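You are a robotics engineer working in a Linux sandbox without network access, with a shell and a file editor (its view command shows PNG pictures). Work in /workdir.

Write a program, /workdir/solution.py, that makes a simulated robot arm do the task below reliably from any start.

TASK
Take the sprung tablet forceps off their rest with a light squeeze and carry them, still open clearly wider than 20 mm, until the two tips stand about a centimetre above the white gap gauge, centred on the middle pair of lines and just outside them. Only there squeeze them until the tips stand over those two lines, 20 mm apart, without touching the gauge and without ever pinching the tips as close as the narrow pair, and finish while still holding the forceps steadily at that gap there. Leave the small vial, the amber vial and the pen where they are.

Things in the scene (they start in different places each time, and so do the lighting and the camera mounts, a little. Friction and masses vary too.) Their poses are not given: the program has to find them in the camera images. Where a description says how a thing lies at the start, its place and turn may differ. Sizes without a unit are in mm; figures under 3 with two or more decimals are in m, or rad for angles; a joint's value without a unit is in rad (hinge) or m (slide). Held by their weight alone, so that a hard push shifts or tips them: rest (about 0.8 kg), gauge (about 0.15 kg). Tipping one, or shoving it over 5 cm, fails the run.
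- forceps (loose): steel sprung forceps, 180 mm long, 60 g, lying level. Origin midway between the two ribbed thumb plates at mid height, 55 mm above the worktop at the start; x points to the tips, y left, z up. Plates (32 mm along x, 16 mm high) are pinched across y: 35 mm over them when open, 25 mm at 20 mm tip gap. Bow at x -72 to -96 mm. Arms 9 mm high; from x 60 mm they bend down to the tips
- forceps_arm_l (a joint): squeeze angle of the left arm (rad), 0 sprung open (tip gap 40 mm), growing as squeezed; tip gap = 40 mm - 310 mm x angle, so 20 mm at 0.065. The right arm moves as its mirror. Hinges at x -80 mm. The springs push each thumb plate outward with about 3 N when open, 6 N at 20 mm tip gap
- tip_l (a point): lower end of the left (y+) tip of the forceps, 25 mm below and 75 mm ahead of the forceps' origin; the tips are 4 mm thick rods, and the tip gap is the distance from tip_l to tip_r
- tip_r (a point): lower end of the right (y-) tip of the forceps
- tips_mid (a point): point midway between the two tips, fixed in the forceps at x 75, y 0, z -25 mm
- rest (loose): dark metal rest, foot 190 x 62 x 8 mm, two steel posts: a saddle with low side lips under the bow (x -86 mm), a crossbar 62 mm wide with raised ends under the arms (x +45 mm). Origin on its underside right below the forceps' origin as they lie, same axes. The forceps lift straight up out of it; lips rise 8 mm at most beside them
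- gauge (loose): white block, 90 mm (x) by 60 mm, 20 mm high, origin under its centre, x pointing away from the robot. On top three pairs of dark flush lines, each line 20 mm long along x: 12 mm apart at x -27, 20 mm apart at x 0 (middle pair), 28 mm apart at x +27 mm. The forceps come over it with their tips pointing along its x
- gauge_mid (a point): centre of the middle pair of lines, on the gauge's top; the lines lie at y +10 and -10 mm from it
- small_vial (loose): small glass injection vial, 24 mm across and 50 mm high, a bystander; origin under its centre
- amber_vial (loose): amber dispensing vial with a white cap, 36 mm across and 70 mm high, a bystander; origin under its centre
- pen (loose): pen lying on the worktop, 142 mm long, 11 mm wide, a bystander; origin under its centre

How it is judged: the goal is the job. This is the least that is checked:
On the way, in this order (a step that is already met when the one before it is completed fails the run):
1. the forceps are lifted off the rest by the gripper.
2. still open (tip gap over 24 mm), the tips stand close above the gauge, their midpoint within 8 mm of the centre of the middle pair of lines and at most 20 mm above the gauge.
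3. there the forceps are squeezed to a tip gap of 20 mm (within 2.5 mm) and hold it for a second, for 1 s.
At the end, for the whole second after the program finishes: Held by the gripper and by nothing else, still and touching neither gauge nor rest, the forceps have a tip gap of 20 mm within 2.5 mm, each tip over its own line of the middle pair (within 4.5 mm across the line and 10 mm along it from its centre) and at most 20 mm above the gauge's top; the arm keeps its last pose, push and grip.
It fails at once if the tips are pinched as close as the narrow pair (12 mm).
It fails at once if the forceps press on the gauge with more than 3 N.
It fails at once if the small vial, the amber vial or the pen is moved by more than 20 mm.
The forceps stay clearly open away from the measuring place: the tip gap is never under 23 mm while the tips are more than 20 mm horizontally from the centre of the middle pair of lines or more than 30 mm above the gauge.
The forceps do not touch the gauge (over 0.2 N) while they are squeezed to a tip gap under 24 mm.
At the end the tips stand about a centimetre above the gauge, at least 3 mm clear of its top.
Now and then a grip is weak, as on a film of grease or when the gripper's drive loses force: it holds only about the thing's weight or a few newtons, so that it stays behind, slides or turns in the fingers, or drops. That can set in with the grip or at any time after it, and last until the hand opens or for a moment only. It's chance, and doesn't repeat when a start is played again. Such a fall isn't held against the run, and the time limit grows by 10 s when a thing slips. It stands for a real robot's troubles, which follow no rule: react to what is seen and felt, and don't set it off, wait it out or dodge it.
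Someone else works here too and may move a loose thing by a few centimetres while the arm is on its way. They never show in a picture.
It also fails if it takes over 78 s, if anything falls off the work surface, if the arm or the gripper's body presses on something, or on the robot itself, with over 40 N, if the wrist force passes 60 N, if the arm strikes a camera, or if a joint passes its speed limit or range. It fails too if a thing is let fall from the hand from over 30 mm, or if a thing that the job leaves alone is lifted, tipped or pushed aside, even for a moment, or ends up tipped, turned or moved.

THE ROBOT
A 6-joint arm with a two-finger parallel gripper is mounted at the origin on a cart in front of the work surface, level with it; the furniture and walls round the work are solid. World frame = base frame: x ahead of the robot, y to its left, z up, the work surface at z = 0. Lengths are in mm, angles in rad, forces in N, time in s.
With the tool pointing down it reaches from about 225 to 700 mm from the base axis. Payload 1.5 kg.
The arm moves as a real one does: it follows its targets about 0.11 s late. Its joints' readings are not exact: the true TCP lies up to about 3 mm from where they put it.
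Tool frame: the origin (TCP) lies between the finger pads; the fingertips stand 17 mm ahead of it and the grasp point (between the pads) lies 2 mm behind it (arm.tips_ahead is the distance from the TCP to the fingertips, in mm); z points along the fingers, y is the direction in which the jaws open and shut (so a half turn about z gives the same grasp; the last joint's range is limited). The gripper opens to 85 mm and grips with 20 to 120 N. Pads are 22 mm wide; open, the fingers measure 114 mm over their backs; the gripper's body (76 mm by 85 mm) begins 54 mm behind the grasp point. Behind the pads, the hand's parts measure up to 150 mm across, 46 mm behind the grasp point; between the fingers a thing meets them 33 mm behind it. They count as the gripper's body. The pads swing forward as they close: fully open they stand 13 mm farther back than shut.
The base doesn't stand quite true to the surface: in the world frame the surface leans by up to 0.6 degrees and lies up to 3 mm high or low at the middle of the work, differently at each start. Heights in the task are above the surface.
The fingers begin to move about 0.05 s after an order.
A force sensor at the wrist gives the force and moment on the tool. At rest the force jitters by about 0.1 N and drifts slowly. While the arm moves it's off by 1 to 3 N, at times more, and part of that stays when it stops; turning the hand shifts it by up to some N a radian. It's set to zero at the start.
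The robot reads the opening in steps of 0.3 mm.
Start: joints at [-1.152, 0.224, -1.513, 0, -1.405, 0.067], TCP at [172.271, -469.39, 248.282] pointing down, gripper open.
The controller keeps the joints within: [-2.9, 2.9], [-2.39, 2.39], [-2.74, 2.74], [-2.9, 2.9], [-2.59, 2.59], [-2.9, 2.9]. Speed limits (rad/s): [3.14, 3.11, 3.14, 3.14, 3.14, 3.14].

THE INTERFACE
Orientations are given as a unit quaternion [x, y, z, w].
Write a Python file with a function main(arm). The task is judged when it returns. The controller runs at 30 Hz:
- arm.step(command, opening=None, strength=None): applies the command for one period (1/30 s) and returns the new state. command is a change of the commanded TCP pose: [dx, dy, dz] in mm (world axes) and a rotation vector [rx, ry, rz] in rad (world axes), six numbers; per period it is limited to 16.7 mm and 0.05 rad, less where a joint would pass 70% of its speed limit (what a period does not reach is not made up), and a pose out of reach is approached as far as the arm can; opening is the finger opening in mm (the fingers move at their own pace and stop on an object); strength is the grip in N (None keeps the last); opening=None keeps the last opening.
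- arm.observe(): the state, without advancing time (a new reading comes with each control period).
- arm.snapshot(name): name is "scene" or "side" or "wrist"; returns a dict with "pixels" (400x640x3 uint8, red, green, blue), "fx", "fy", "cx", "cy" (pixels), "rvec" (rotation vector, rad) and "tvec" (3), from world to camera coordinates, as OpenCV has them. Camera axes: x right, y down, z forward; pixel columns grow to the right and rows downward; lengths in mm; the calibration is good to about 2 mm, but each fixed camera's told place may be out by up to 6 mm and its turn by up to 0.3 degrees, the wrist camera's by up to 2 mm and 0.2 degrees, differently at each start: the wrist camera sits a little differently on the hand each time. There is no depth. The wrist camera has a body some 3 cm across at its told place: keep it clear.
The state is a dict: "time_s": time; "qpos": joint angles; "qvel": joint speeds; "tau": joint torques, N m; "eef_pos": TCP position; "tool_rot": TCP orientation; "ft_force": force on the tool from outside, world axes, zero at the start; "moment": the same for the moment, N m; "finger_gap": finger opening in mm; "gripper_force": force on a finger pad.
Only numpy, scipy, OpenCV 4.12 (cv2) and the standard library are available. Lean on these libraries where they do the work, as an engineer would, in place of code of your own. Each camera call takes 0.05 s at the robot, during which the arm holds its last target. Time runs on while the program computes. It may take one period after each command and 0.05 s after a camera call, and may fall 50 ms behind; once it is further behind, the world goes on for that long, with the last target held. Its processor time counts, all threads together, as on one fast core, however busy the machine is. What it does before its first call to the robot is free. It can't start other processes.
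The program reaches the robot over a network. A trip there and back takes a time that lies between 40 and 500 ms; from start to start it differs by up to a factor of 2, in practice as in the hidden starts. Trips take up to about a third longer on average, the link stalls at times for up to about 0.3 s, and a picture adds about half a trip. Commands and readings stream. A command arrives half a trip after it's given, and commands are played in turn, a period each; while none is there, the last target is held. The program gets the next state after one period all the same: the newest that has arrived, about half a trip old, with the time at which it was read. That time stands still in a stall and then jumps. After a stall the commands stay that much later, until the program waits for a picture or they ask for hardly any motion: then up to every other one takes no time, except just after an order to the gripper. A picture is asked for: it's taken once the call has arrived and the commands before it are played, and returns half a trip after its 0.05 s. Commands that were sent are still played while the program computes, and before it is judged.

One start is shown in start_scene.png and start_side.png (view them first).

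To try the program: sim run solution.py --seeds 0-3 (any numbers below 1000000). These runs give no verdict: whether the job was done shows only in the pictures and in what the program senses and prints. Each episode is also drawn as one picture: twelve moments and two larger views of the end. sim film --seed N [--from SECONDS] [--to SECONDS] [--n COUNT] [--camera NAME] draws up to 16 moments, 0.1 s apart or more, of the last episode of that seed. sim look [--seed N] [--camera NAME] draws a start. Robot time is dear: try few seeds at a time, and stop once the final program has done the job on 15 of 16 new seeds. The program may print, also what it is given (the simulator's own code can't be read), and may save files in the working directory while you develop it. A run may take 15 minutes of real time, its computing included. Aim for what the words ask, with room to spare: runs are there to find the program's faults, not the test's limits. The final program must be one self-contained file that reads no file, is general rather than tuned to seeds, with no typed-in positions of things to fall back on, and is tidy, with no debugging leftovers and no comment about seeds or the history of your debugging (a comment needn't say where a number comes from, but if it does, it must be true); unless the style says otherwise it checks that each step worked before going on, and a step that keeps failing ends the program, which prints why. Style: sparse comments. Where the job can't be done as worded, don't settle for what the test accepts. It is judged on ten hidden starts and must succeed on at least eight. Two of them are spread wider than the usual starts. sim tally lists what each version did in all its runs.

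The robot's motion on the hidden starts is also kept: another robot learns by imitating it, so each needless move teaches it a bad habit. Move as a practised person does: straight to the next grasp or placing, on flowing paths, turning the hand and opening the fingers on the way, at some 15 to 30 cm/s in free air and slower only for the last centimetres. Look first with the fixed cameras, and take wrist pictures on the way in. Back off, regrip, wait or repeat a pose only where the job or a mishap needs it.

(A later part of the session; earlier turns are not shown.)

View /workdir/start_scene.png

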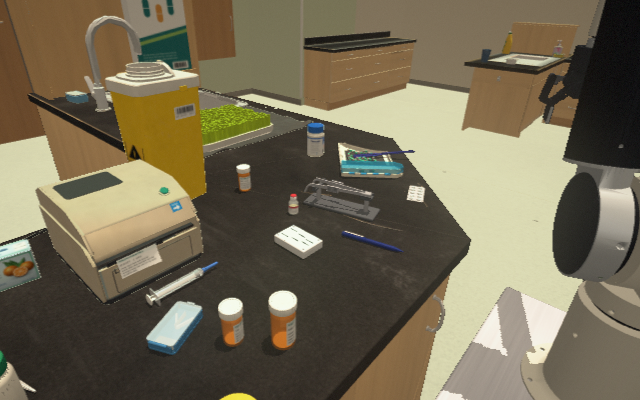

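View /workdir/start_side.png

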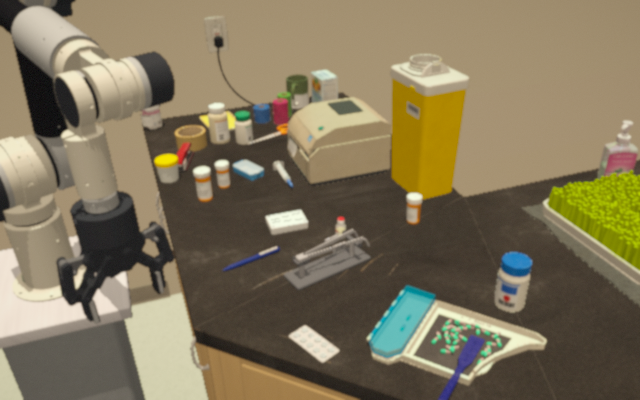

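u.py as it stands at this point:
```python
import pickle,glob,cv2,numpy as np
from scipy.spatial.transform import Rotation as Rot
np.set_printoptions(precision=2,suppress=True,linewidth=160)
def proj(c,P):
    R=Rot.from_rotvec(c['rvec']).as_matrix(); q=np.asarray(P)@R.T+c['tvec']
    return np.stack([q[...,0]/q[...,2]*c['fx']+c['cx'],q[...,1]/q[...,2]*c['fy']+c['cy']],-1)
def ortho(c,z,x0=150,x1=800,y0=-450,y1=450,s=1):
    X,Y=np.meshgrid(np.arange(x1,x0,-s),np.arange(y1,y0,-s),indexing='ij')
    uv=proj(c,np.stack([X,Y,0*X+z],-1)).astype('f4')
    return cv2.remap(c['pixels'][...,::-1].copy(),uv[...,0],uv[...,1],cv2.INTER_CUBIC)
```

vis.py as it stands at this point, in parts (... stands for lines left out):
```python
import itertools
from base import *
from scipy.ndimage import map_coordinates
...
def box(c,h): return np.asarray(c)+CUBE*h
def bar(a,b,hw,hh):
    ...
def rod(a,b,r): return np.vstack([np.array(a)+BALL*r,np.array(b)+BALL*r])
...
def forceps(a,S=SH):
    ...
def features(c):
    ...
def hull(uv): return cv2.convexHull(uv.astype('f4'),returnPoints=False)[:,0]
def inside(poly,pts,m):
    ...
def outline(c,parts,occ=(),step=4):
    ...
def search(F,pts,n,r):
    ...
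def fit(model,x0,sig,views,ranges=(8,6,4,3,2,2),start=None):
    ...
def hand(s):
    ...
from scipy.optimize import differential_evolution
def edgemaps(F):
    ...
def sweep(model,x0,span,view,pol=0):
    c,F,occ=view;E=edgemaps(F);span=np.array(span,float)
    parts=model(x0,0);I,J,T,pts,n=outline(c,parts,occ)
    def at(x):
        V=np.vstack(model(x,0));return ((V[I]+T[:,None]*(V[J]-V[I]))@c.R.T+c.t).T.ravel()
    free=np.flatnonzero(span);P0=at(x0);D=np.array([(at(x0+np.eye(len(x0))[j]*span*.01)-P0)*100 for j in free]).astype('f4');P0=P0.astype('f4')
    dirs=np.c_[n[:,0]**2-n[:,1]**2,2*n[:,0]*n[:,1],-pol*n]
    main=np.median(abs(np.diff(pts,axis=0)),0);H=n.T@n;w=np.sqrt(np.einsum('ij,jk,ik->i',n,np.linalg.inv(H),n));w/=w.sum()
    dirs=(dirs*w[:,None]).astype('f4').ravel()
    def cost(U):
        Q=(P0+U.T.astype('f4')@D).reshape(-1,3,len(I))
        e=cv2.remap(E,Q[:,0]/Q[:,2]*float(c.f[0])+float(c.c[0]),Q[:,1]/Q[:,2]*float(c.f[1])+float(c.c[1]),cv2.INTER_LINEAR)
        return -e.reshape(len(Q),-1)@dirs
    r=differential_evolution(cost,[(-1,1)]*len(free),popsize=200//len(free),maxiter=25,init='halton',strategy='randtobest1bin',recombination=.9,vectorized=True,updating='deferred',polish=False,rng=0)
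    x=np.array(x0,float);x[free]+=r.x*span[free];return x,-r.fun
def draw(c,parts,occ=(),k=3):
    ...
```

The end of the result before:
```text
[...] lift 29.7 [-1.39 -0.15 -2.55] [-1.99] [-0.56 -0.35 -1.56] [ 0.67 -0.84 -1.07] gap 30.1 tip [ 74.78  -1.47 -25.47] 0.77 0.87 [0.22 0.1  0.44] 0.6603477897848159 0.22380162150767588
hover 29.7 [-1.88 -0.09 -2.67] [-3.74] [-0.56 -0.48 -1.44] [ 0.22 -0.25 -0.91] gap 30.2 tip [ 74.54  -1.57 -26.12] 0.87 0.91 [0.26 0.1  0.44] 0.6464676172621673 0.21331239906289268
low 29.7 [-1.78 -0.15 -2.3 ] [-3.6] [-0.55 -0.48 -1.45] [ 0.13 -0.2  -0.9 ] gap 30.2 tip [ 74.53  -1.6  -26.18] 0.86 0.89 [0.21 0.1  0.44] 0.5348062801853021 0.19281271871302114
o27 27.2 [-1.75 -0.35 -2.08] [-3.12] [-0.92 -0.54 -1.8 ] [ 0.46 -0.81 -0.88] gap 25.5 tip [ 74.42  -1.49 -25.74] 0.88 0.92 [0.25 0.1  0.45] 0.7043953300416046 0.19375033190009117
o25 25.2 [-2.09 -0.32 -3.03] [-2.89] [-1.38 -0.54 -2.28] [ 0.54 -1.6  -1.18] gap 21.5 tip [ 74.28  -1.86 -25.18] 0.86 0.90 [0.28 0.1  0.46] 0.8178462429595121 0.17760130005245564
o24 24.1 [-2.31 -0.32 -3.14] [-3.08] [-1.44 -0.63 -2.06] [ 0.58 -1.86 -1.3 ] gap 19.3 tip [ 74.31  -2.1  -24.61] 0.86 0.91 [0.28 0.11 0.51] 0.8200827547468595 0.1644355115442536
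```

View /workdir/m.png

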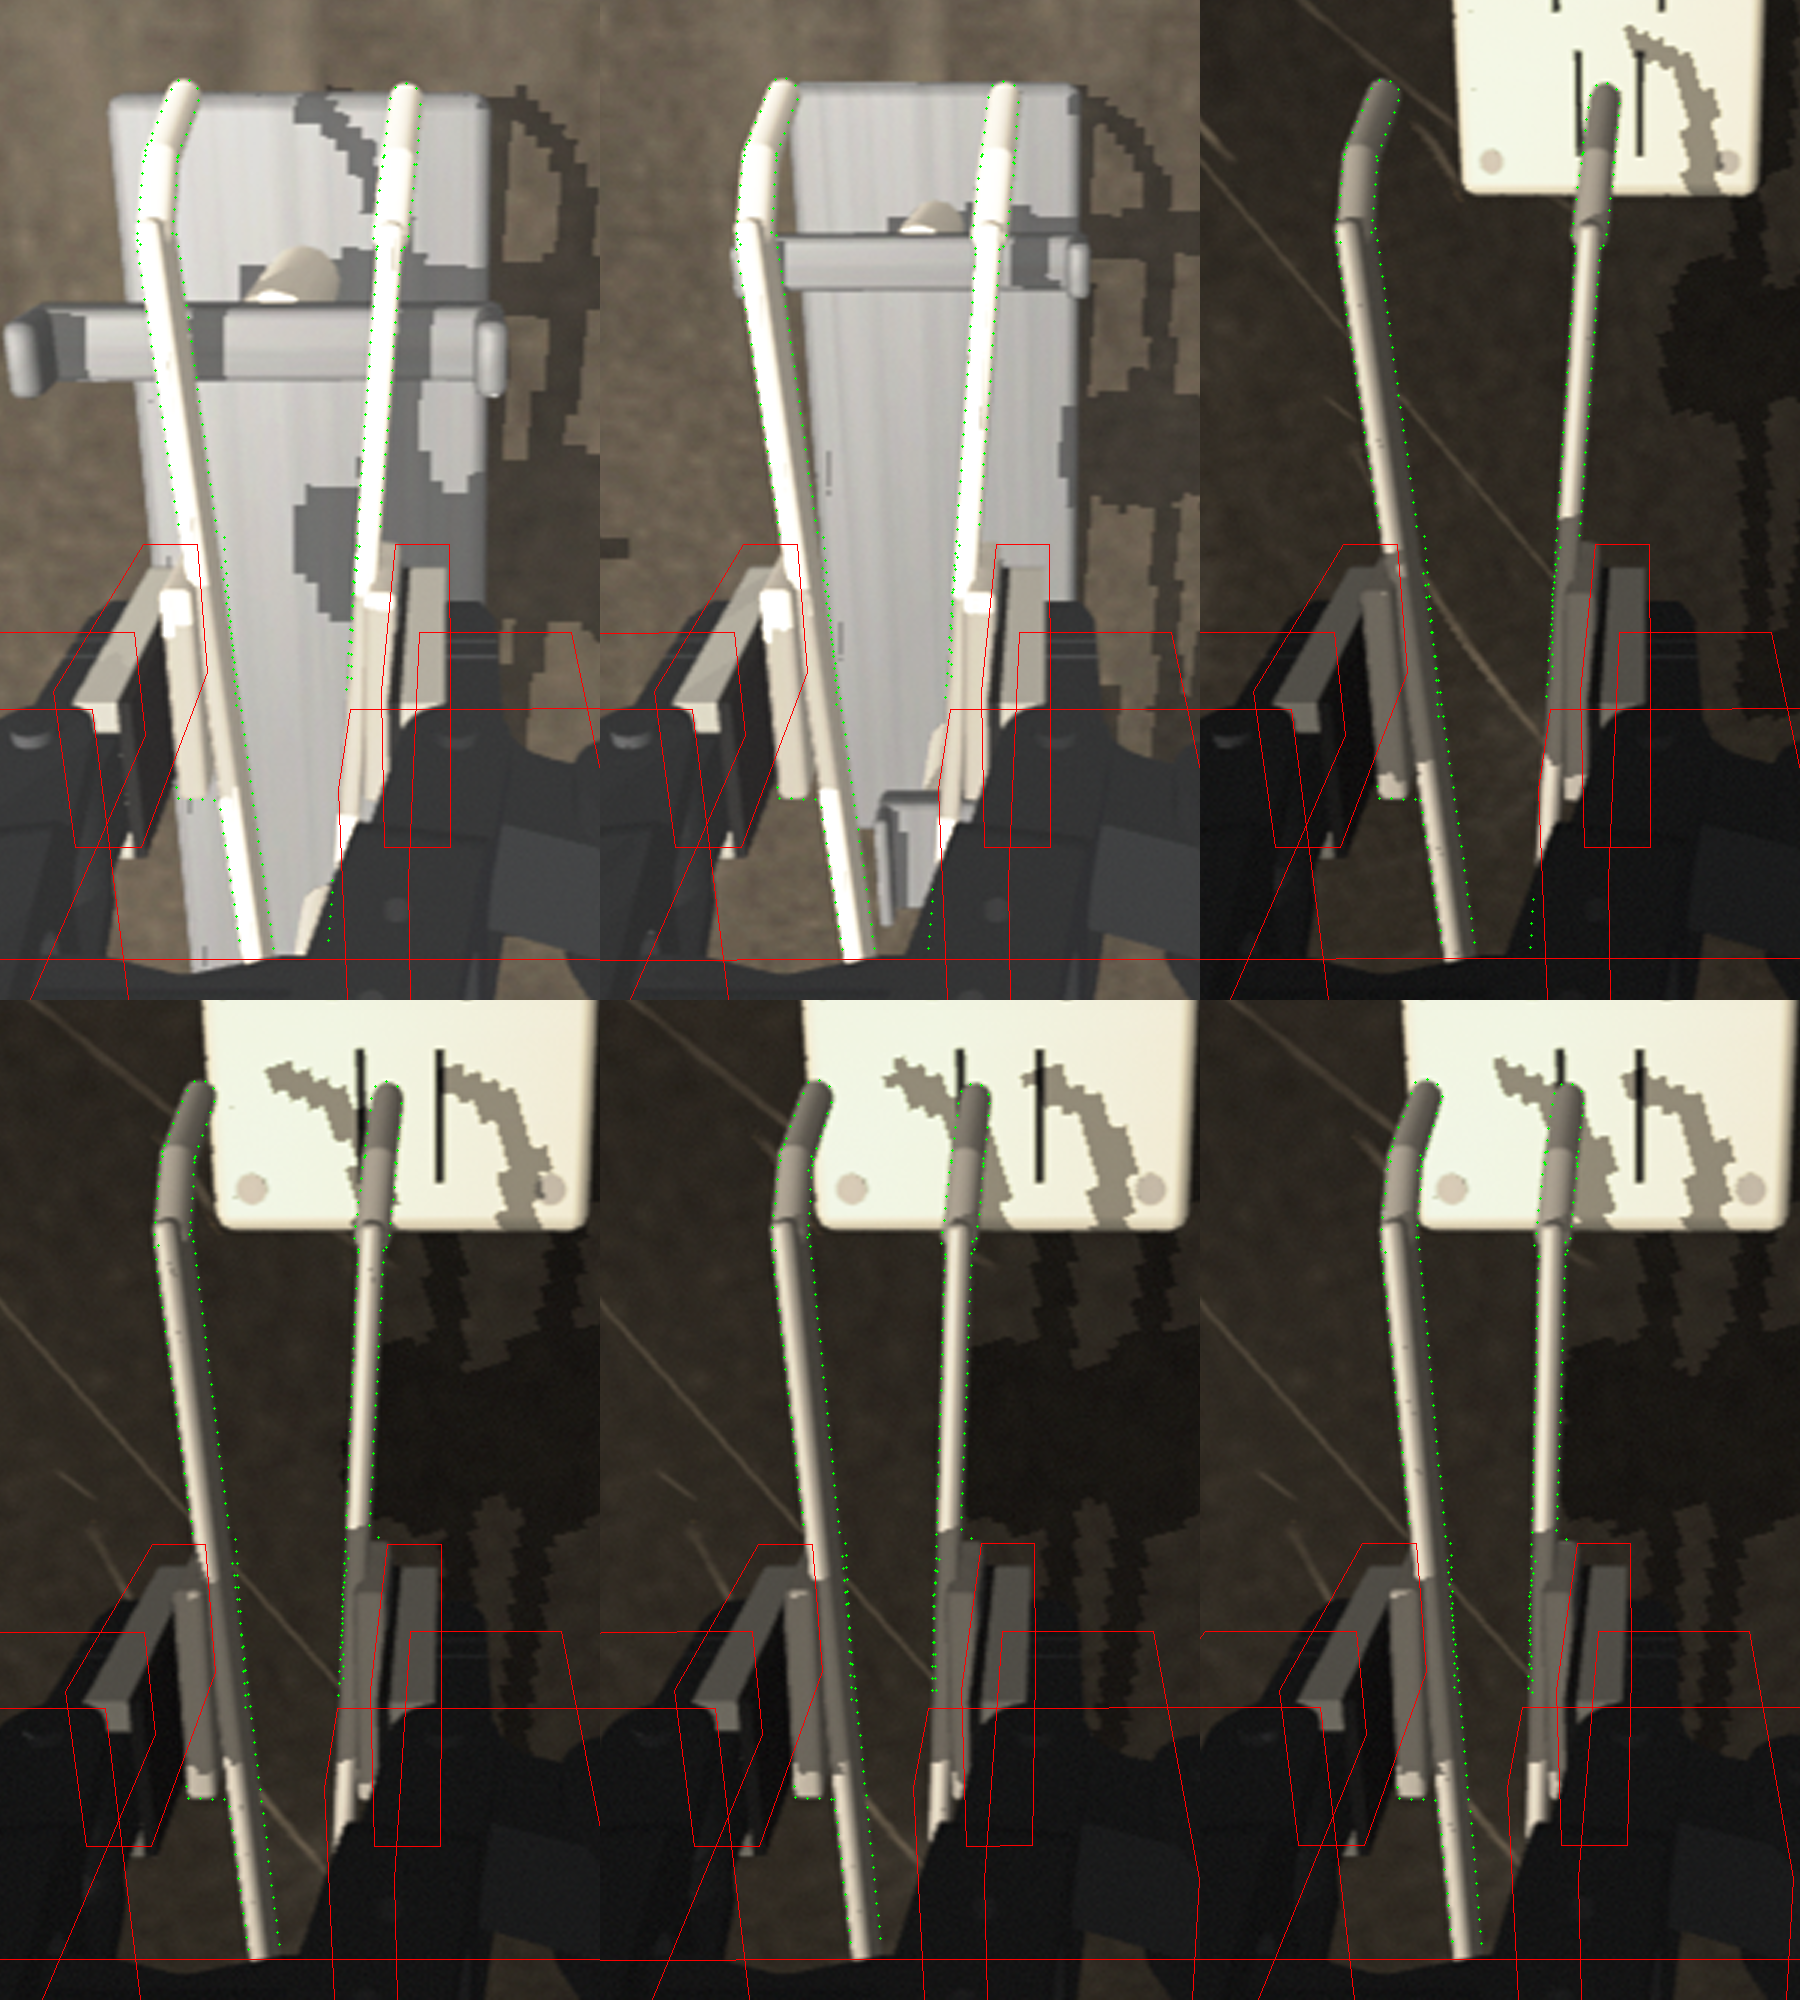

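```bash
cd /workdir; cat > solution.py <<'E'
"""Take the sprung forceps off their rest and hold them at a 20 mm tip gap over the gauge.

A pose is [x, y, z, yaw, pitch, roll] in mm and rad. The hand's frame is the tool frame turned
so that z points up, which makes it parallel to the forceps it holds, camera over the tips.
"""
import itertools
from collections import namedtuple

import cv2
import numpy as np
from scipy.interpolate import BSpline
from scipy.optimize import differential_evolution
from scipy.spatial.transform import Rotation

cv2.setNumThreads(1)

RATE = 30
FAST, SLOW = 280.0, 110.0
REST_HEIGHT, GAUGE_HEIGHT, LYING_HEIGHT, LYING_PITCH = 55.0, 20.0, 16.0, -0.12
CARRY_HEIGHT, HOVER_HEIGHT, SEARCH_HEIGHT = 118.0, 100.0, 200.0
TIPS = np.array([75.0, 0.0, -25.0])
TIP_CLEARANCE, TARGET_GAP = 10.0, 20.0
OPEN_GAP, GAP_PER_ANGLE, GAP_PER_OPENING = 40.0, 310.0, 1.94
APPROACH_OPENING, PLATE_WIDTH, CARRY_OPENING = 54.0, 34.8, 29.2
GOOD_FIT = 0.65
FLIP = Rotation.from_euler("x", np.pi)


class Failure(Exception):
    """The job cannot go on."""


class Dropped(Exception):
    """The forceps are no longer between the fingers."""


class PoorGrip(Exception):
    """The forceps are still held, but need a new grip."""


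# ---------------------------------------------------------------- geometry

def rotation(pose):
    return Rotation.from_euler("ZYX", pose[3:6])


def make_pose(position, turn):
    return np.r_[position, turn.as_euler("ZYX")]


def compose(a, b):
    return make_pose(a[:3] + rotation(a).apply(b[:3]), rotation(a) * rotation(b))


def invert(pose):
    back = rotation(pose).inv()
    return make_pose(-back.apply(pose[:3]), back)


def raised(pose, dz):
    return pose + [0, 0, dz, 0, 0, 0]


def at_height(pose, z):
    return raised(pose, z - pose[2])


def place(parts, pose):
    turn = rotation(pose).as_matrix()
    return [part @ turn.T + pose[:3] for part in parts]


CUBE = np.array(list(itertools.product((-1.0, 1.0), repeat=3)))
BALL = np.array([v / np.linalg.norm(v) for v in itertools.product((-1, 0, 1), repeat=3) if any(v)])


def box(centre, half):
    return CUBE * half + centre


def sweep(section, *points):
    return np.vstack([section + p for p in points])


def mirrored(parts):
    return parts + [part * [1, -1, 1] for part in parts]


HINGE = np.array([-80.0, 4.0, 0.0])
LEFT_ARM = [part - HINGE for part in (
    sweep(CUBE[:4] * [0, 1.35, 4.2], (-76, 4.5, 0), (60, 18.5, 0)),
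    sweep(CUBE[:4] * [0, 2.7, 8], (-16, 13.8, 0), (16, 15.4, 0)),
    sweep(BALL * 2.1, (60, 18.5, 1), (68.6, 19.6, -8)),
    sweep(BALL * 2.1, (68.6, 19.6, -8), (75, 20, -24)))]
BOW = box((-84, 0, 0), (12, 7.5, 4.2))
GAUGE_PARTS = [box((0, 0, -10.5), (45, 30, 9.5))] + [
    box((x, side * y, 0), (10, 0.75, 0.01)) for x, y in ((-27, 6), (0, 10), (27, 14)) for side in (1, -1)]


def forceps_parts(angle):
    return mirrored(place(LEFT_ARM, np.r_[HINGE, -angle, 0, 0])) + [BOW]


def hand_parts(opening):
    y = opening / 2
    back = 13 * (opening / 85) ** 3
    finger = [box((0, y + 4, 2 + back), (11, 4, 19)),
              box((0, y + 14, 25 + back), (8, 10, 22)),
              np.vstack([box((0, y + 16, 42 + back), (19, 18, 6)), box((0, 38, 75), (19, 26, 8))])]
    return mirrored(finger) + [box((0, 0, 80), (20, 45, 13))]


# Convex parts for a squeeze angle, whether each is brighter than its ground, whether they merge.
Shape = namedtuple("Shape", "parts brighter merged")
FORCEPS = Shape(forceps_parts, np.full(9, 0.3), True)
HELD_FORCEPS = Shape(forceps_parts, np.zeros(9), True)
GAUGE = Shape(lambda angle: GAUGE_PARTS, np.r_[0.5, np.full(6, -0.5)], False)


# ---------------------------------------------------------------- pictures

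class Picture:
    def __init__(self, shot):
        self.rgb = shot["pixels"].astype(np.float32)
        self.turn = Rotation.from_rotvec(shot["rvec"]).as_matrix()
        self.shift = np.asarray(shot["tvec"], float)
        self.focal = np.array([shot["fx"], shot["fy"]])
        self.centre = np.array([shot["cx"], shot["cy"]])

    def project(self, points):
        q = points @ self.turn.T + self.shift
        return q[:, :2] / np.maximum(q[:, 2:], 1.0) * self.focal + self.centre

    def plan(self, image, z, grid, outside=0.0):
        """The image as it would look from straight above if everything lay at height z."""
        lens = np.array([[self.focal[0], 0, self.centre[0]], [0, self.focal[1], self.centre[1]], [0, 0, 1]])
        origin = self.turn @ [grid.x, grid.y, z] + self.shift
        warp = lens @ np.column_stack([self.turn[:, :2] * grid.cell, origin])
        return cv2.warpPerspective(image.astype(np.float32), warp, grid.size, borderValue=outside,
                                   flags=cv2.INTER_LINEAR | cv2.WARP_INVERSE_MAP)


class WristPicture(Picture):
    def __init__(self, shot, hand, opening):
        super().__init__(shot)
        self.hand, self.opening = hand, opening
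        self.fingers = place(hand_parts(opening), hand)
        # Log brightness and two boosted colour ratios: the ratios keep their edges in shadow.
        mix = np.array([[1 / 3, 1 / 3, 1 / 3], [3, 0, -3], [2.5, -5, 2.5]], np.float32)
        self.tone = cv2.GaussianBlur(cv2.transform(cv2.log(self.rgb + 20), mix), (0, 0), 0.8)
        gx = cv2.Sobel(self.tone, -1, 1, 0, scale=1 / 8)
        gy = cv2.Sobel(self.tone, -1, 0, 1, scale=1 / 8)
        xx, xy, yy = (cv2.GaussianBlur(cv2.transform(v, np.ones((1, 3))), (0, 0), 0.7)
                      for v in (gx * gx, gx * gy, gy * gy))
        gain = 1 / (xx + yy + 0.05 ** 2)
        root = np.sqrt(gain)
        self.edges = cv2.merge([(xx - yy) * gain, 2 * xy * gain, gx[..., 0] * root, gy[..., 0] * root])

    def blank(self, image, parts, value):
        for part in parts:
            cv2.fillConvexPoly(image, cv2.convexHull(self.project(part).astype(np.int32)), value)
        return image


# ---------------------------------------------------------------- template search in plan views

Grid = namedtuple("Grid", "x y size cell")
WORKTOP = Grid(200.0, -450.0, (145, 225), 4.0)


def grid_around(pose, half, cell):
    return Grid(pose[0] - half, pose[1] - half, (int(2 * half / cell) + 1,) * 2, cell)


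def grid_points(grid):
    return np.meshgrid(grid.x + grid.cell * np.arange(grid.size[0]), grid.y + grid.cell * np.arange(grid.size[1]))


def rectangle(x0, half_x, half_y):
    def template(x, y):
        outside = np.maximum(abs(x - x0) - half_x, abs(y) - half_y)
        return outside < 0, (outside > 0) & (outside < 12)
    return template


def vee(width):
    def template(x, y):
        off = np.minimum(abs(abs(y) - 12.4 - 0.103 * x) + np.maximum(abs(x + 3) - 72, 0),
                         np.hypot(np.maximum(abs(x + 84) - 10, 0), np.maximum(abs(y) - 5, 0)))
        return off < width, (off > width) & (off < 2.8 * width)
    return template


def template_masks(template, yaw, half, cell):
    n = int(half / cell)
    x, y = np.meshgrid(*[np.arange(-n, n + 1, dtype=np.float32) * cell] * 2)
    c, s = float(np.cos(yaw)), float(np.sin(yaw))
    return [m.astype(np.float32) for m in template(c * x + s * y, c * y - s * x)]


def match(layers, grid, yaws, half, allowed=None):
    """The best (score, x, y, yaw) for each yaw, best first."""
    found = []
    for yaw in yaws:
        score = 0
        for image, template in layers:
            body, ring = template_masks(template, yaw, half, grid.cell)
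            score = score + cv2.filter2D(image, -1, body / body.sum() - ring / ring.sum(),
                                         borderType=cv2.BORDER_REPLICATE)
        _, top, _, (i, j) = cv2.minMaxLoc(score, allowed)
        found.append((top, grid.x + i * grid.cell, grid.y + j * grid.cell, yaw))
    return sorted(found, reverse=True)


def within(grid, pose, reach):
    x, y = grid_points(grid)
    return (np.hypot(x - pose[0], y - pose[1]) < reach).astype(np.uint8)


def survey(pictures):
    """Rough poses of forceps and gauge, and a map of what stands on the worktop."""
    white, foot, steel, clutter = [], [], [], []
    for picture in pictures:
        red, green, blue = cv2.split(picture.rgb)
        low, high = cv2.min(cv2.min(red, green), blue), cv2.max(cv2.max(red, green), blue)
        table = np.median(picture.plan(low, 0, WORKTOP))
        tint = (high - low) / (high + 1)
        is_white = np.clip((low - table - 50) / 60, 0, 1) * (tint < 0.3) * (blue - red < 0.08 * high)
        is_grey = np.clip((low - table - 5) / 15, 0, 1) * np.clip((190 - low) / 40, 0, 1) * (tint < 0.2)
        is_steel = np.clip((low - table - 25) / 50, 0, 1) * (tint < 0.2)
        white.append(picture.plan(is_white, GAUGE_HEIGHT, WORKTOP))
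        foot.append(picture.plan(is_grey, 8, WORKTOP))
        steel.append(picture.plan(is_steel, REST_HEIGHT + 2, WORKTOP))
        clutter.append(picture.plan((high > 1.5 * table + 15) | (blue > red + 15), 0, WORKTOP, 1.0))
    white, foot, steel = ((np.mean(m, 0) + np.min(m, 0)) / 2 for m in (white, foot, steel))
    clutter = cv2.medianBlur(np.min(clutter, 0), 3)
    dark_around = (cv2.blur(clutter, (45, 45), borderType=cv2.BORDER_REPLICATE) < 0.45).astype(np.uint8)
    yaws = np.radians(np.arange(-84, 85, 6))
    rest = match([(foot, rectangle(-20, 95, 31)), (steel, vee(5))], WORKTOP, yaws, 135)[0]
    gauge = match([(white, rectangle(0, 45, 30))], WORKTOP, yaws, 70, dark_around)[0]
    if rest[0] < 0.25 or gauge[0] < 0.25:
        raise Failure("the fixed cameras do not show the rest and the gauge")
    return (np.r_[rest[1:3], REST_HEIGHT, rest[3], 0, 0], np.r_[gauge[1:3], GAUGE_HEIGHT, gauge[3], 0, 0], clutter)


def free_spot(clutter, near):
    """The closest pose at which the forceps can be laid on bare worktop."""
    x, y = grid_points(WORKTOP)
    radius = np.hypot(x, y)
    travel = np.hypot(x - near[0], y - near[1]) + 1e6 * ((radius < 320) | (radius > 620))
    spots = []
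    for turn in (0, -0.4, 0.4, -0.8, 0.8):
        body, ring = template_masks(rectangle(-10, 105, 48), near[3] + turn, 150, WORKTOP.cell)
        cost = travel + 100 * abs(turn) + cv2.filter2D(clutter, -1, 40 * body + 2 * ring)
        k = np.argmin(cost)
        spots.append((cost.flat[k], x.flat[k], y.flat[k], near[3] + turn))
    _, x, y, yaw = min(spots)
    return np.array([x, y, LYING_HEIGHT, yaw, LYING_PITCH, 0])


# ---------------------------------------------------------------- model fitting in wrist pictures

Fit = namedtuple("Fit", "pose angle quality")


def covered(polygon, pixels, margin):
    side = np.roll(polygon, -1, 0) - polygon
    normal = side[:, ::-1] * [1, -1] / (np.linalg.norm(side, axis=1, keepdims=True) + 1e-9)
    return (pixels @ normal.T - (polygon * normal).sum(1)).max(1) < margin


class Outline:
    """Points on a shape's visible outline, as functions of a pose change and the squeeze angle."""

    def __init__(self, picture, shape, base, x, hidden_by):
        self.shape, self.base = shape, base
        parts = self.parts(x)
        polygons, samples, offset = [], [], 0
        for k, part in enumerate(parts):
            pixels = picture.project(part)
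            hull = cv2.convexHull(pixels.astype(np.float32), returnPoints=False)[:, 0]
            polygons.append(pixels[hull])
            length = np.linalg.norm(np.roll(pixels[hull], -1, 0) - pixels[hull], axis=1)
            run = np.r_[0, np.cumsum(length)]
            s = np.arange(2, min(run[-1], 3000), 4.0)
            side = np.searchsorted(run, s) - 1
            samples.append((offset + hull[side], offset + np.roll(hull, -1)[side],
                            (s - run[side]) / length[side], np.full(len(s), k)))
            offset += len(part)
        first, second, share, owner = map(np.concatenate, zip(*samples))
        corners = picture.project(np.vstack(parts))
        side = corners[second] - corners[first]
        pixels = corners[first] + share[:, None] * side
        normals = side[:, ::-1] * [1, -1] / np.linalg.norm(side, axis=1, keepdims=True)
        seen = (pixels > 5).all(1) & (pixels < np.array(picture.rgb.shape[1::-1]) - 6).all(1)
        for k, polygon in enumerate(polygons if shape.merged else []):
            seen &= (owner == k) | ~covered(polygon, pixels + 1.5 * normals, 0)
        for part in hidden_by:
            polygon = cv2.convexHull(picture.project(part).astype(np.float32))[:, 0]
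            seen &= ~covered(polygon, pixels, 3)
        self.first, self.second, self.share = first[seen], second[seen], share[seen, None]
        self.normals, self.brighter = normals[seen], shape.brighter[owner[seen], None]
        self.enough = seen.sum() >= 60

    def parts(self, x):
        return place(self.shape.parts(x[6]), compose(self.base, x))

    def points(self, x):
        corners = np.vstack(self.parts(x))
        return corners[self.first] * (1 - self.share) + corners[self.second] * self.share

    def slopes(self, x, scale):
        here = self.points(x)
        return here, np.array([(self.points(x + 0.01 * step) - here) * 100 for step in np.diag(scale) if step.any()])


def global_search(picture, outline, x, span):
    """The pose change within the span that lays the outline best on the picture's edges."""
    here, slopes = outline.slopes(x, span)
    here = (here @ picture.turn.T + picture.shift).T.ravel().astype(np.float32)
    slopes = (slopes @ picture.turn.T).transpose(0, 2, 1).reshape(len(slopes), -1).astype(np.float32)
    n = outline.normals
    weight = np.sqrt(np.einsum("ij,jk,ik->i", n, np.linalg.inv(n.T @ n), n))
    wanted = np.c_[n[:, 0] ** 2 - n[:, 1] ** 2, 2 * n[:, 0] * n[:, 1], -outline.brighter * n]
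    wanted = (wanted * weight[:, None] / weight.sum()).astype(np.float32).ravel()
    (fx, fy), (cx, cy) = picture.focal.tolist(), picture.centre.tolist()

    def cost(trials):
        q = (here + trials.T.astype(np.float32) @ slopes).reshape(-1, 3, len(n))
        met = cv2.remap(picture.edges, q[:, 0] / q[:, 2] * fx + cx, q[:, 1] / q[:, 2] * fy + cy, cv2.INTER_LINEAR)
        return -met.reshape(len(q), -1) @ wanted

    best = differential_evolution(cost, [(-1, 1)] * len(slopes), popsize=200 // len(slopes), maxiter=25,
                                  strategy="randtobest1bin", recombination=0.9, x0=np.zeros(len(slopes)),
                                  vectorized=True, updating="deferred", polish=False, rng=0)
    x = x.copy()
    x[span > 0] += best.x * span[span > 0]
    return x


def edge_offsets(picture, pixels, normals, reach):
    """Distance along each normal to the nearest clear edge, and how clear it is."""
    s = np.arange(-reach - 1, reach + 1.01, 0.5)
    rays = pixels[:, None] + s[:, None] * normals[:, None]
    along = 1.2 * normals[:, None, ::-1] * [-1, 1]
    profile = sum(cv2.remap(picture.tone, (rays + k * along).astype(np.float32), None, cv2.INTER_LINEAR)
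                  for k in (-1, 0, 1)) / 3
    contrast = np.linalg.norm(profile[:, 2:] - profile[:, :-2], axis=2)
    before, peak, after, s = contrast[:, :-2], contrast[:, 1:-1], contrast[:, 2:], s[2:-2]
    merit = ((peak >= before) & (peak > after)) * peak / (peak + 0.06) * np.exp(-0.5 * (s / (0.6 * reach)) ** 2)
    pick = np.arange(len(pixels)), merit.argmax(1)
    before, peak, after = before[pick], peak[pick], after[pick]
    offset = s[pick[1]] + 0.25 * np.clip((before - after) / (before - 2 * peak + after - 1e-9), -1, 1)
    return offset, np.clip((peak - 0.025) / 0.05, 0, 1) * (merit[pick] > 0)


def fit(picture, shape, base, span, sigma, angle=0.0, hidden_by=()):
    """Global search within the span round the base pose, then robust refinement with priors sigma."""
    hidden_by = picture.fingers + list(hidden_by)
    span, sigma = np.array(span, float), np.array(sigma, float)
    prior = np.r_[np.zeros(6), angle]
    outline = Outline(picture, shape, base, prior, hidden_by)
    if not outline.enough:
        return Fit(base, angle, 0.0)
    x = global_search(picture, outline, prior, span)
    free = sigma > 0
    for reach in (3, 2, 2):
        outline = Outline(picture, shape, base, x, hidden_by)
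        if not outline.enough:
            return Fit(base, angle, 0.0)
        here, slopes = outline.slopes(x, sigma)
        pixels = picture.project(here)
        offset, clear = edge_offsets(picture, pixels, outline.normals, reach)
        jacobian = np.array([((picture.project(here + 0.01 * d) - pixels) * outline.normals).sum(1) * 100
                             for d in slopes]).T
        miss = offset
        for _ in range(4):
            weighted = jacobian.T * clear / (1 + (4 * miss / reach) ** 2)
            step = np.linalg.solve(weighted @ jacobian + np.eye(len(slopes)),
                                   weighted @ offset - (x - prior)[free] / sigma[free])
            miss = offset - jacobian @ step
        x[free] += step * sigma[free]
    return Fit(compose(base, x), x[6], float(np.mean(clear * (abs(miss) < 1))))


def best_fit(fits, sure=0.82):
    """The best of lazily computed fits, stopping at one that leaves no doubt."""
    best = None
    for candidate in fits:
        if best is None or candidate.quality > best.quality:
            best = candidate
        if best.quality > sure:
            break
    return best


def steel_candidates(picture, guess, reach, heights, yaws):
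    ridges = cv2.morphologyEx(cv2.extractChannel(picture.tone, 0), cv2.MORPH_TOPHAT, np.ones((21, 21)))
    ridges = picture.blank(np.minimum(ridges, 0.6), picture.fingers, 0.0)
    grid = grid_around(guess, reach + 100, 2.0)
    found = [(score, x, y, z, yaw) for z in heights
             for score, x, y, yaw in match([(picture.plan(ridges, z + 2, grid), vee(3))], grid, yaws, 106,
                                           within(grid, guess, reach))]
    return [np.r_[candidate[1:], 0, 0] for candidate in sorted(found, reverse=True)]


def find_on_rest(picture, guess):
    starts = steel_candidates(picture, guess, 60, [REST_HEIGHT], guess[3] + np.radians(np.arange(-24, 25, 3)))
    return best_fit(fit(picture, FORCEPS, start, [10, 4, 8, 0.05, 0, 0, 0], [8, 8, 4, 0.1, 0.01, 0.01, 0])
                    for start in starts[:4])


def refit_loose(picture, start):
    return fit(picture, FORCEPS, start, [12, 5, 15, 0.08, 0.15, 0.1, 0], [15, 15, 15, 0.2, 0.2, 0.1, 0])


def find_loose(picture, guess):
    """The forceps wherever they fell, as long as their tips point down."""
    starts = steel_candidates(picture, guess, 130, [LYING_HEIGHT, REST_HEIGHT], np.radians(np.arange(-180, 180, 5)))
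    rough = best_fit(refit_loose(picture, start + [0, 0, 0, 0, pitch, 0])
                     for start in starts[:4] for pitch in (LYING_PITCH, 0.1, -0.35))
    return best_fit([refit_loose(picture, rough.pose), rough])


def find_in_hand(picture, grip):
    angle = max(PLATE_WIDTH - picture.opening, 0) * GAP_PER_OPENING / GAP_PER_ANGLE

    def attempt(start, slide, turn):
        return fit(picture, HELD_FORCEPS, compose(picture.hand, start), [slide, 3, slide, 0.04, turn, 0, 0.01],
                   [slide, 3, slide, 0.05, turn, 0.02, 0.01], angle)

    def attempts():
        yield attempt(grip, 4, 0.06)
        rough = best_fit(attempt(np.array([0, 0, -4, 0, pitch, 0]), 12, 0.15)
                         for pitch in (0, 0.2, -0.2, 0.4, -0.4, 0.65, -0.65))
        yield attempt(compose(invert(picture.hand), rough.pose), 6, 0.08)

    return best_fit(attempts(), 0.78)


def find_gauge(picture, guess, reach, forceps):
    light = cv2.extractChannel(picture.tone, 0)
    light = picture.blank(np.clip((light - np.median(light[::8, ::8]) - 0.2) / 0.6, 0, 1), forceps, 0.5)
    grid = grid_around(guess, reach + 70, 2.0)
    found = match([(picture.plan(light, guess[2], grid, 0.5), rectangle(0, 45, 30))], grid,
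                  guess[3] + np.radians(np.arange(-30, 31, 5)), 70, within(grid, guess, reach))
    return best_fit((fit(picture, GAUGE, np.array([x, y, guess[2], yaw, 0, 0]), [6, 4, 8, 0.08, 0, 0, 0],
                         [8, 8, 5, 0.1, 0.008, 0.008, 0], hidden_by=forceps) for _, x, y, yaw in found[:3]), 0.75)


# ---------------------------------------------------------------- motion

class Robot:
    def __init__(self, arm):
        self.arm = arm
        self.state = arm.observe()
        self.target = self.pose()
        self.opening = min(self.state["finger_gap"], 85.0)
        self.holding = False

    def pose(self):
        return make_pose(self.state["eef_pos"], Rotation.from_quat(self.state["tool_rot"]) * FLIP)

    def empty(self):
        return self.state["gripper_force"] < 0.3 and self.state["finger_gap"] < PLATE_WIDTH - 2

    def step(self, pose):
        turn = (rotation(pose) * rotation(self.target).inv()).as_rotvec()
        self.state = self.arm.step(np.r_[pose[:3] - self.target[:3], turn], self.opening, 20.0)
        self.target = pose

    def follow(self, poses, opening=None):
        openings = np.linspace(self.opening, self.opening if opening is None else opening, len(poses) + 1)[1:]
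        misses = 0
        for pose, self.opening in zip(poses, openings):
            velocity = pose - self.target
            self.step(pose)
            misses = misses + 1 if self.holding and self.empty() else 0
            if misses == 3:
                where = self.pose()
                for share in np.linspace(1, 0, 8)[1:]:
                    self.step(self.target + share * velocity)
                raise Dropped(where)

    def move(self, waypoints, speed, opening=None, ramp=0.4):
        """Go to the last waypoint on a smooth curve that rounds off the others."""
        points = np.array([self.target, *waypoints])
        # Yaw is kept within half a turn of the arm's direction, the middle of the last joint's range.
        bearing = np.arctan2(points[1:, 1], points[1:, 0])
        points[1:, 3] = bearing + np.clip((points[1:, 3] - bearing + np.pi) % (2 * np.pi) - np.pi, -2.8, 2.8)
        degree = min(2, len(points) - 1)
        knots = np.r_[np.zeros(degree), np.linspace(0, 1, len(points) - degree + 1), np.ones(degree)]
        curve = BSpline(knots, points, degree)
        u = np.linspace(0, 1, 200)
        run = np.r_[0, np.cumsum(np.linalg.norm(np.diff(curve(u), axis=0) * [1, 1, 1, 240, 240, 240], axis=1) + 1e-9)]
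        pace = np.convolve(np.ones(int(run[-1] / speed * RATE) + 1), np.hanning(int(ramp * RATE) + 2)[1:-1])
        self.follow(curve(np.interp(np.cumsum(pace) / pace.sum() * run[-1], run, u)), opening)

    def hold(self, seconds, opening=None):
        self.follow([self.target] * max(round(seconds * RATE), 1), opening)

    def fingers_arrive(self):
        for _ in range(int(1.2 * RATE)):
            if abs(self.state["finger_gap"] - self.opening) < 0.7:
                return True
            self.hold(1 / RATE)
        return False

    def look(self):
        shot = self.arm.snapshot("wrist")
        self.state = self.arm.observe()
        if self.holding and self.empty():
            raise Dropped(self.pose())
        return WristPicture(shot, self.pose(), self.state["finger_gap"])


# ---------------------------------------------------------------- the job

class Job:
    def __init__(self, arm):
        self.robot = Robot(arm)
        self.forceps, self.gauge, self.clutter = survey([Picture(arm.snapshot(name)) for name in ("scene", "side")])
        self.grip = np.zeros(6)

    def run(self):
        self.approach_rest()
        for _ in range(4):
            try:
                self.grasp()
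                self.carry()
                return self.measure()
            except Dropped as drop:
                print("the forceps slipped out of the fingers")
                self.search(drop.args[0])
            except PoorGrip as reason:
                print(f"taking a new grip: {reason}")
                self.search(self.lay_down())
        raise Failure("the grip failed four times")

    def approach_rest(self):
        robot = self.robot
        view = raised(self.forceps, 60)
        robot.move([raised(view + (robot.target - view) * 0.15, 40), view], FAST, APPROACH_OPENING)
        for _ in range(3):
            found = find_on_rest(robot.look(), self.forceps)
            if found.quality < GOOD_FIT:
                return self.search(self.forceps)
            shift = np.linalg.norm(found.pose[:2] - self.forceps[:2])
            self.forceps = np.r_[found.pose[:4], 0, 0]
            if shift < 15 or found.quality > 0.8:
                return
            robot.move([raised(self.forceps, 55)], FAST)

    def search(self, where):
        robot = self.robot
        robot.holding = False
        for height in (SEARCH_HEIGHT, SEARCH_HEIGHT + 70):
            view = np.r_[where[:2], height, where[3], 0, 0]
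            robot.move([at_height(robot.target, max(robot.target[2], CARRY_HEIGHT)), view], FAST, APPROACH_OPENING)
            found = find_loose(robot.look(), where)
            if found.quality < GOOD_FIT - 0.1:
                continue
            robot.move([np.r_[found.pose[:2], max(found.pose[2] + 65, 100), found.pose[3], 0, 0]], FAST)
            picture = robot.look()
            found = refit_loose(picture, found.pose)
            if found.quality < GOOD_FIT:
                found = find_loose(picture, found.pose)
            if found.quality >= GOOD_FIT and np.abs(found.pose[4:]).max() < 0.6:
                self.forceps = found.pose
                return
        raise Failure("the forceps are not to be seen lying with their tips down")

    def grasp(self):
        robot = self.robot
        # Low forceps are taken nearer the fingertips, which must clear the worktop.
        depth = np.interp(self.forceps[2], [LYING_HEIGHT + 5, LYING_HEIGHT + 20], [7, 0])
        grasp = compose(self.forceps, np.array([0, 0, depth, 0, 0, 0]))
        above = [compose(grasp, np.array([0, 0, dz, 0, 0, 0])) for dz in (45, 25)]
        robot.move(above + [grasp], SLOW)
        for _ in range(3):
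            robot.hold(0.25, PLATE_WIDTH + 3)
            # The pads swing forward as they close; rising meanwhile keeps them from pressing down.
            robot.follow(np.linspace(grasp, raised(grasp, 2.5), 12), CARRY_OPENING)
            if robot.fingers_arrive():
                break
            print("the fingers did not close on the forceps, gripping again")
            robot.move([grasp], SLOW, APPROACH_OPENING)
            robot.fingers_arrive()
        else:
            raise Failure("the fingers do not close on the forceps")
        if robot.empty():
            raise Dropped(self.forceps)
        robot.holding = True
        self.grip = np.array([0, 0, -depth - 1.5, 0, 0, 0])

    def hand_over_gauge(self):
        """The hand pose that puts the tips over the middle lines, the forceps about level."""
        pitch = -self.grip[4] if abs(self.grip[4]) > 0.08 else 0.0
        hand = np.array([0, 0, 0, self.gauge[3] - self.grip[3], pitch, 0])
        hand[:3] = self.gauge[:3] + [0, 0, TIP_CLEARANCE] - place([TIPS], compose(hand, self.grip))[0]
        return hand

    def carry(self):
        start, hover = self.robot.target, at_height(self.hand_over_gauge(), HOVER_HEIGHT)
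        self.robot.move([raised(start, 12), at_height(start, CARRY_HEIGHT + 4),
                         at_height(hover + (start - hover) * 0.2, CARRY_HEIGHT), hover], FAST)

    def inspect(self):
        """Update grip and gauge from the wrist; return the tips' error in the gauge's axes and their gap."""
        robot = self.robot
        for reach in (60, 150):
            picture = robot.look()
            held = find_in_hand(picture, self.grip)
            if held.quality < GOOD_FIT - 0.1:
                raise PoorGrip("the forceps are not seen lying properly in the fingers")
            self.grip = compose(invert(picture.hand), held.pose)
            if abs(self.grip[4]) > 0.3 or abs(self.grip[0]) > 10 or self.grip[2] < -15:
                raise PoorGrip("the forceps slid in the fingers")
            gauge = find_gauge(picture, self.gauge, reach, place(forceps_parts(held.angle), held.pose))
            if gauge.quality >= GOOD_FIT - 0.1:
                self.gauge = np.r_[gauge.pose[:4], 0, 0]
                tips = place(place([TIPS], held.pose), invert(self.gauge))[0]
                return tips - [0, 0, TIP_CLEARANCE], OPEN_GAP - GAP_PER_ANGLE * held.angle
            self.relax()
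            robot.move([np.r_[robot.target[:2], SEARCH_HEIGHT, robot.target[3:]]], FAST)
        raise Failure("the gauge is not to be seen")

    def relax(self):
        if self.robot.opening < CARRY_OPENING - 0.1:
            self.robot.hold(0.3, CARRY_OPENING)
            self.robot.hold(0.15)

    def measure(self):
        robot = self.robot
        confirmed = False
        for _ in range(14):
            error, gap = self.inspect()
            squeezed = robot.opening < CARRY_OPENING - 0.1
            distance = np.linalg.norm(error)
            if np.any(abs(error) > ([4, 2.2, 3.5] if squeezed else [3, 1.5, 2.5])):
                confirmed = False
                goal = self.hand_over_gauge()
                if distance > 8:
                    self.relax()
                    robot.move([raised(goal, np.clip(error[2] / 2, 0, 45)), goal], SLOW if distance < 80 else FAST)
                else:
                    robot.move([goal + np.r_[(robot.target - robot.pose())[:3], 0, 0, 0]], SLOW, ramp=0.25)
                robot.hold(0.15)
            elif abs(gap - TARGET_GAP) > 1.0:
                confirmed = False
                opening = robot.state["finger_gap"] - 0.2 + (TARGET_GAP - gap) / GAP_PER_OPENING
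                robot.hold(0.25 if squeezed else 0.6, float(np.clip(opening, 22.5, 26.5)))
                robot.hold(0.15)
                if not robot.fingers_arrive():
                    raise PoorGrip("the fingers are too weak to squeeze the forceps")
            elif not confirmed:
                confirmed = True
                robot.hold(0.8)
            else:
                print(f"holding the tips {gap:.1f} mm apart, {error[2] + TIP_CLEARANCE:.1f} mm above the gauge, "
                      f"{error[0]:.1f} mm along and {error[1]:.1f} mm across from the middle of the lines")
                return
        raise PoorGrip("the tips do not stay in place")

    def lay_down(self):
        """Lay the forceps on bare worktop, let go of them and return where they lie."""
        robot = self.robot
        spot = raised(free_spot(self.clutter, robot.target), self.gauge[2] - GAUGE_HEIGHT)
        hand = raised(spot, 12)
        hand[4] = np.clip(LYING_PITCH - self.grip[4], -0.35, 0.35)
        try:
            self.relax()
            robot.move([at_height(robot.target, CARRY_HEIGHT + 10), at_height(hand, CARRY_HEIGHT + 10),
                        raised(hand, 70)], FAST)
            robot.move([hand], SLOW / 2)
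        except Dropped as drop:
            return drop.args[0]
        robot.holding = False
        robot.hold(0.4, APPROACH_OPENING)
        robot.fingers_arrive()
        return spot


def main(arm):
    try:
        Job(arm).run()
    except Failure as reason:
        print(f"stopped: {reason}")
E
cat > rec_tail.py <<'E'

import pickle as _pk, os as _os, time as _tm
_main=main; _LOG=[]; _TR=[]
class _Rec:
    def __init__(s,a): s.a=a; s.tips_ahead=a.tips_ahead
    def observe(s): return s.a.observe()
    def step(s,c,o=None,f=None):
        r=s.a.step(c,o,f); _TR.append((c,o,r)); return r
    def snapshot(s,n):
        c=s.a.snapshot(n); _LOG.append((n,c,s.a.observe())); return c
_FITS=[]
def _wrap(name):
    f=globals()[name]
    def g(*a,**k):
        r=f(*a,**k); _FITS.append((len(_LOG)-1,name,tuple(r)))
        p=compose(invert(a[0].hand),r.pose) if name=='find_in_hand' else r.pose
        print('%5.1f %-13s q%.2f'%(_LOG[-1][2]['time_s'],name,r.quality),np.round(p[:3],1),np.round(np.degrees(p[3:]),1),'gap %.1f fg %.1f F %.1f'%(40-310*r.angle,a[0].opening,_LOG[-1][2]['gripper_force']) if name=='find_in_hand' else ''); return r
    globals()[name]=g
for _n in('find_on_rest','find_loose','find_in_hand','find_gauge'): _wrap(_n)
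_sv=survey
def survey(p):
    r=_sv(p); print('survey',r[0][:2],round(np.degrees(r[0][3])),r[1][:2],round(np.degrees(r[1][3]))); globals()['_ID']='%d_%d_%d'%(r[0][0],r[0][1],r[1][0]); return r
_ID='none'
def main(arm):
    np.set_printoptions(suppress=True)
    try: _main(_Rec(arm))
    finally:
        print('log',_ID); _pk.dump((_LOG,_TR,_FITS),open(f'/workdir/d/L{_ID}.pkl','wb'))
E
cat > t3.py <<'E'
from u import *;import solution as S,time
for f in sorted(glob.glob('d/p*')):
    o=pickle.load(open(f,'rb'));t=time.time();r=S.survey([S.Picture(o['scene']),S.Picture(o['side'])]);print(r[:2],time.time()-t,S.free_spot(r[2],r[1]))
def W(c,s): return S.WristPicture(c,S.make_pose(s['eef_pos'],Rot.from_quat(s['tool_rot'])*S.FLIP),s['finger_gap'])
for k in ('q456','q556','r632'):
    g,f,log=pickle.load(open(f'd/{k}.pkl','rb'))[:3]
    for tag,n,c,s in log:
        if n!='wrist':continue
        t=time.time();p=W(c,s)
        if tag[0] in'zt' or tag=='look': r=S.find_on_rest(p,np.array([f[1]+20,f[2]-20,55,f[3]+.1,0,0]));print(tag,r,time.time()-t)
        if tag=='drop' or tag=='z190': t=time.time();r=S.find_loose(p,p.hand);print(' loose',tag,r,time.time()-t)
        fp=[]
        if tag in('hover','low','o25'):
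            r=S.find_in_hand(p,np.zeros(6));print(tag,r,time.time()-t);fp=S.place(S.forceps_parts(r.angle),r.pose)
        if tag in('hover','low','o25','gauge') or (k=='q556' and tag[0] in 'zt'):
            t=time.time();r=S.find_gauge(p,np.array([g[1],g[2],20,g[3],0,0]),60,fp);print(' gauge',tag,r,time.time()-t)
E
OPENBLAS_NUM_THREADS=1 python3 t3.py
```

```text
(array([ 456. , -210. ,   55. ,   -0.1,    0. ,    0. ]), array([584.  ,  94.  ,  20.  ,  -0.21,   0.  ,   0.  ])) 0.15690064430236816 [564.    -6.    16.    -0.21  -0.12   0.  ]
(array([632., 102.,  55.,   0.,   0.,   0.]), array([ 604.  , -230.  ,   20.  ,   -0.31,    0.  ,    0.  ])) 0.1500225067138672 [ 500.   -294.     16.     -0.31   -0.12    0.  ]
(array([ 456.  , -118.  ,   55.  ,    0.63,    0.  ,    0.  ]), array([468. , 126. ,  20. ,  -0.1,   0. ,   0. ])) 0.15027976036071777 [380.    38.    16.    -0.1   -0.12   0.  ]
(array([560.  , -10.  ,  55.  ,  -0.42,   0.  ,   0.  ]), array([ 600.  , -150.  ,   20.  ,   -0.21,    0.  ,    0.  ])) 0.1485888957977295 [ 564.   -246.     16.     -0.21   -0.12    0.  ]
z190 Fit(pose=array([ 456.64, -217.5 ,   54.22,   -0.12,   -0.  ,    0.01]), angle=np.float64(0.0), quality=0.9094662666320801) 0.07413291931152344
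 loose z190 Fit(pose=array([ 456.16, -217.43,   53.4 ,   -0.12,   -0.03,    0.01]), angle=np.float64(0.0), quality=0.8873774409294128) 0.5074472427368164
z130 Fit(pose=array([ 456.72, -217.65,   53.8 ,   -0.11,   -0.  ,    0.01]), angle=np.float64(0.0), quality=0.8653112053871155) 0.08149242401123047
z95 Fit(pose=array([ 456.89, -217.79,   53.56,   -0.11,   -0.01,    0.01]), angle=np.float64(0.0), quality=0.9061147570610046) 0.08866596221923828
turn Fit(pose=array([ 457.28, -217.28,   52.4 ,   -0.11,   -0.01,   -0.02]), angle=np.float64(0.0), quality=0.8889251351356506) 0.0780036449432373
turn2 Fit(pose=array([ 456.32, -217.55,   52.83,   -0.12,   -0.01,    0.02]), angle=np.float64(0.0), quality=0.9304117560386658) 0.07736015319824219
 gauge gauge Fit(pose=array([570.97, 114.45,  17.8 ,  -0.24,   0.  ,   0.  ]), angle=np.float64(0.0), quality=0.9858490824699402) 0.04808449745178223
z190 Fit(pose=array([558.5 ,  -5.88,  57.2 ,  -0.4 ,  -0.  ,   0.01]), angle=np.float64(0.0), quality=0.7966805100440979) 0.20164084434509277
 loose z190 Fit(pose=array([558.1 ,  -5.63,  57.02,  -0.4 ,  -0.01,   0.04]), angle=np.float64(0.0), quality=0.8879668116569519) 0.7194457054138184
 gauge z190 Fit(pose=array([ 600.74, -146.98,   18.04,   -0.23,   -0.  ,   -0.  ]), angle=np.float64(0.0), quality=0.9781816005706787) 0.039713144302368164
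z130 Fit(pose=array([558.52,  -5.94,  56.84,  -0.4 ,  -0.  ,   0.01]), angle=np.float64(0.0), quality=0.9429168701171875) 0.0885159969329834
 gauge z130 Fit(pose=array([ 600.73, -147.32,   17.99,   -0.23,   -0.  ,   -0.  ]), angle=np.float64(0.0), quality=0.9774011373519897) 0.045026302337646484
z95 Fit(pose=array([558.57,  -5.93,  56.53,  -0.4 ,  -0.01,   0.01]), angle=np.float64(0.0), quality=0.92070072889328) 0.08465456962585449
 gauge z95 Fit(pose=array([ 600.68, -147.57,   17.98,   -0.23,    0.  ,   -0.  ]), angle=np.float64(0.0), quality=0.9679144620895386) 0.051876068115234375
turn Fit(pose=array([558.93,  -5.63,  57.06,  -0.39,  -0.  ,  -0.02]), angle=np.float64(0.0), quality=0.9143964648246765) 0.0837705135345459
 gauge turn Fit(pose=array([ 601.7 , -150.64,   15.9 ,   -0.23,    0.  ,   -0.01]), angle=np.float64(0.0), quality=0.9372069239616394) 0.05826759338378906
turn2 Fit(pose=array([558.14,  -5.68,  56.42,  -0.4 ,  -0.01,   0.01]), angle=np.float64(0.0), quality=0.9414352178573608) 0.07649779319763184
 gauge turn2 Fit(pose=array([ 601.58, -146.45,   18.8 ,   -0.23,   -0.  ,   -0.  ]), angle=np.float64(0.0), quality=0.97624671459198) 0.0419464111328125
 gauge gauge Fit(pose=array([ 602.21, -145.76,   19.82,   -0.23,   -0.  ,   -0.  ]), angle=np.float64(0.0), quality=0.9863636493682861) 0.04900646209716797
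look Fit(pose=array([632.09,  94.11,  56.96,   0.04,   0.  ,   0.01]), angle=np.float64(0.0), quality=0.8782185912132263) 0.08229875564575195
hover Fit(pose=array([ 528.18, -203.39,  105.08,   -0.33,   -0.01,    0.  ]), angle=np.float64(0.031608661794483156), quality=0.8935001492500305) 0.05370044708251953
 gauge hover Fit(pose=array([ 617.4 , -247.97,   17.63,   -0.32,   -0.  ,    0.  ]), angle=np.float64(0.0), quality=0.988095223903656) 0.0528111457824707
low Fit(pose=array([ 528.12, -203.15,   58.95,   -0.33,   -0.  ,    0.  ]), angle=np.float64(0.03142970325575519), quality=0.9045454859733582) 0.05026984214782715
 gauge low Fit(pose=array([ 617.49, -247.94,   17.23,   -0.32,   -0.  ,   -0.  ]), angle=np.float64(0.0), quality=0.9845361113548279) 0.055175065994262695
o25 Fit(pose=array([ 527.4 , -203.02,   58.24,   -0.33,   -0.02,    0.01]), angle=np.float64(0.05952308536384392), quality=0.8772822022438049) 0.04155921936035156
 gauge o25 Fit(pose=array([ 617.52, -247.96,   17.26,   -0.32,   -0.  ,    0.  ]), angle=np.float64(0.0), quality=0.9878787994384766) 0.052019357681274414
 loose drop Fit(pose=array([ 468.37, -203.72,   15.81,   -0.34,   -0.13,    0.02]), angle=np.float64(0.0), quality=0.8263160586357117) 0.44599199295043945
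```

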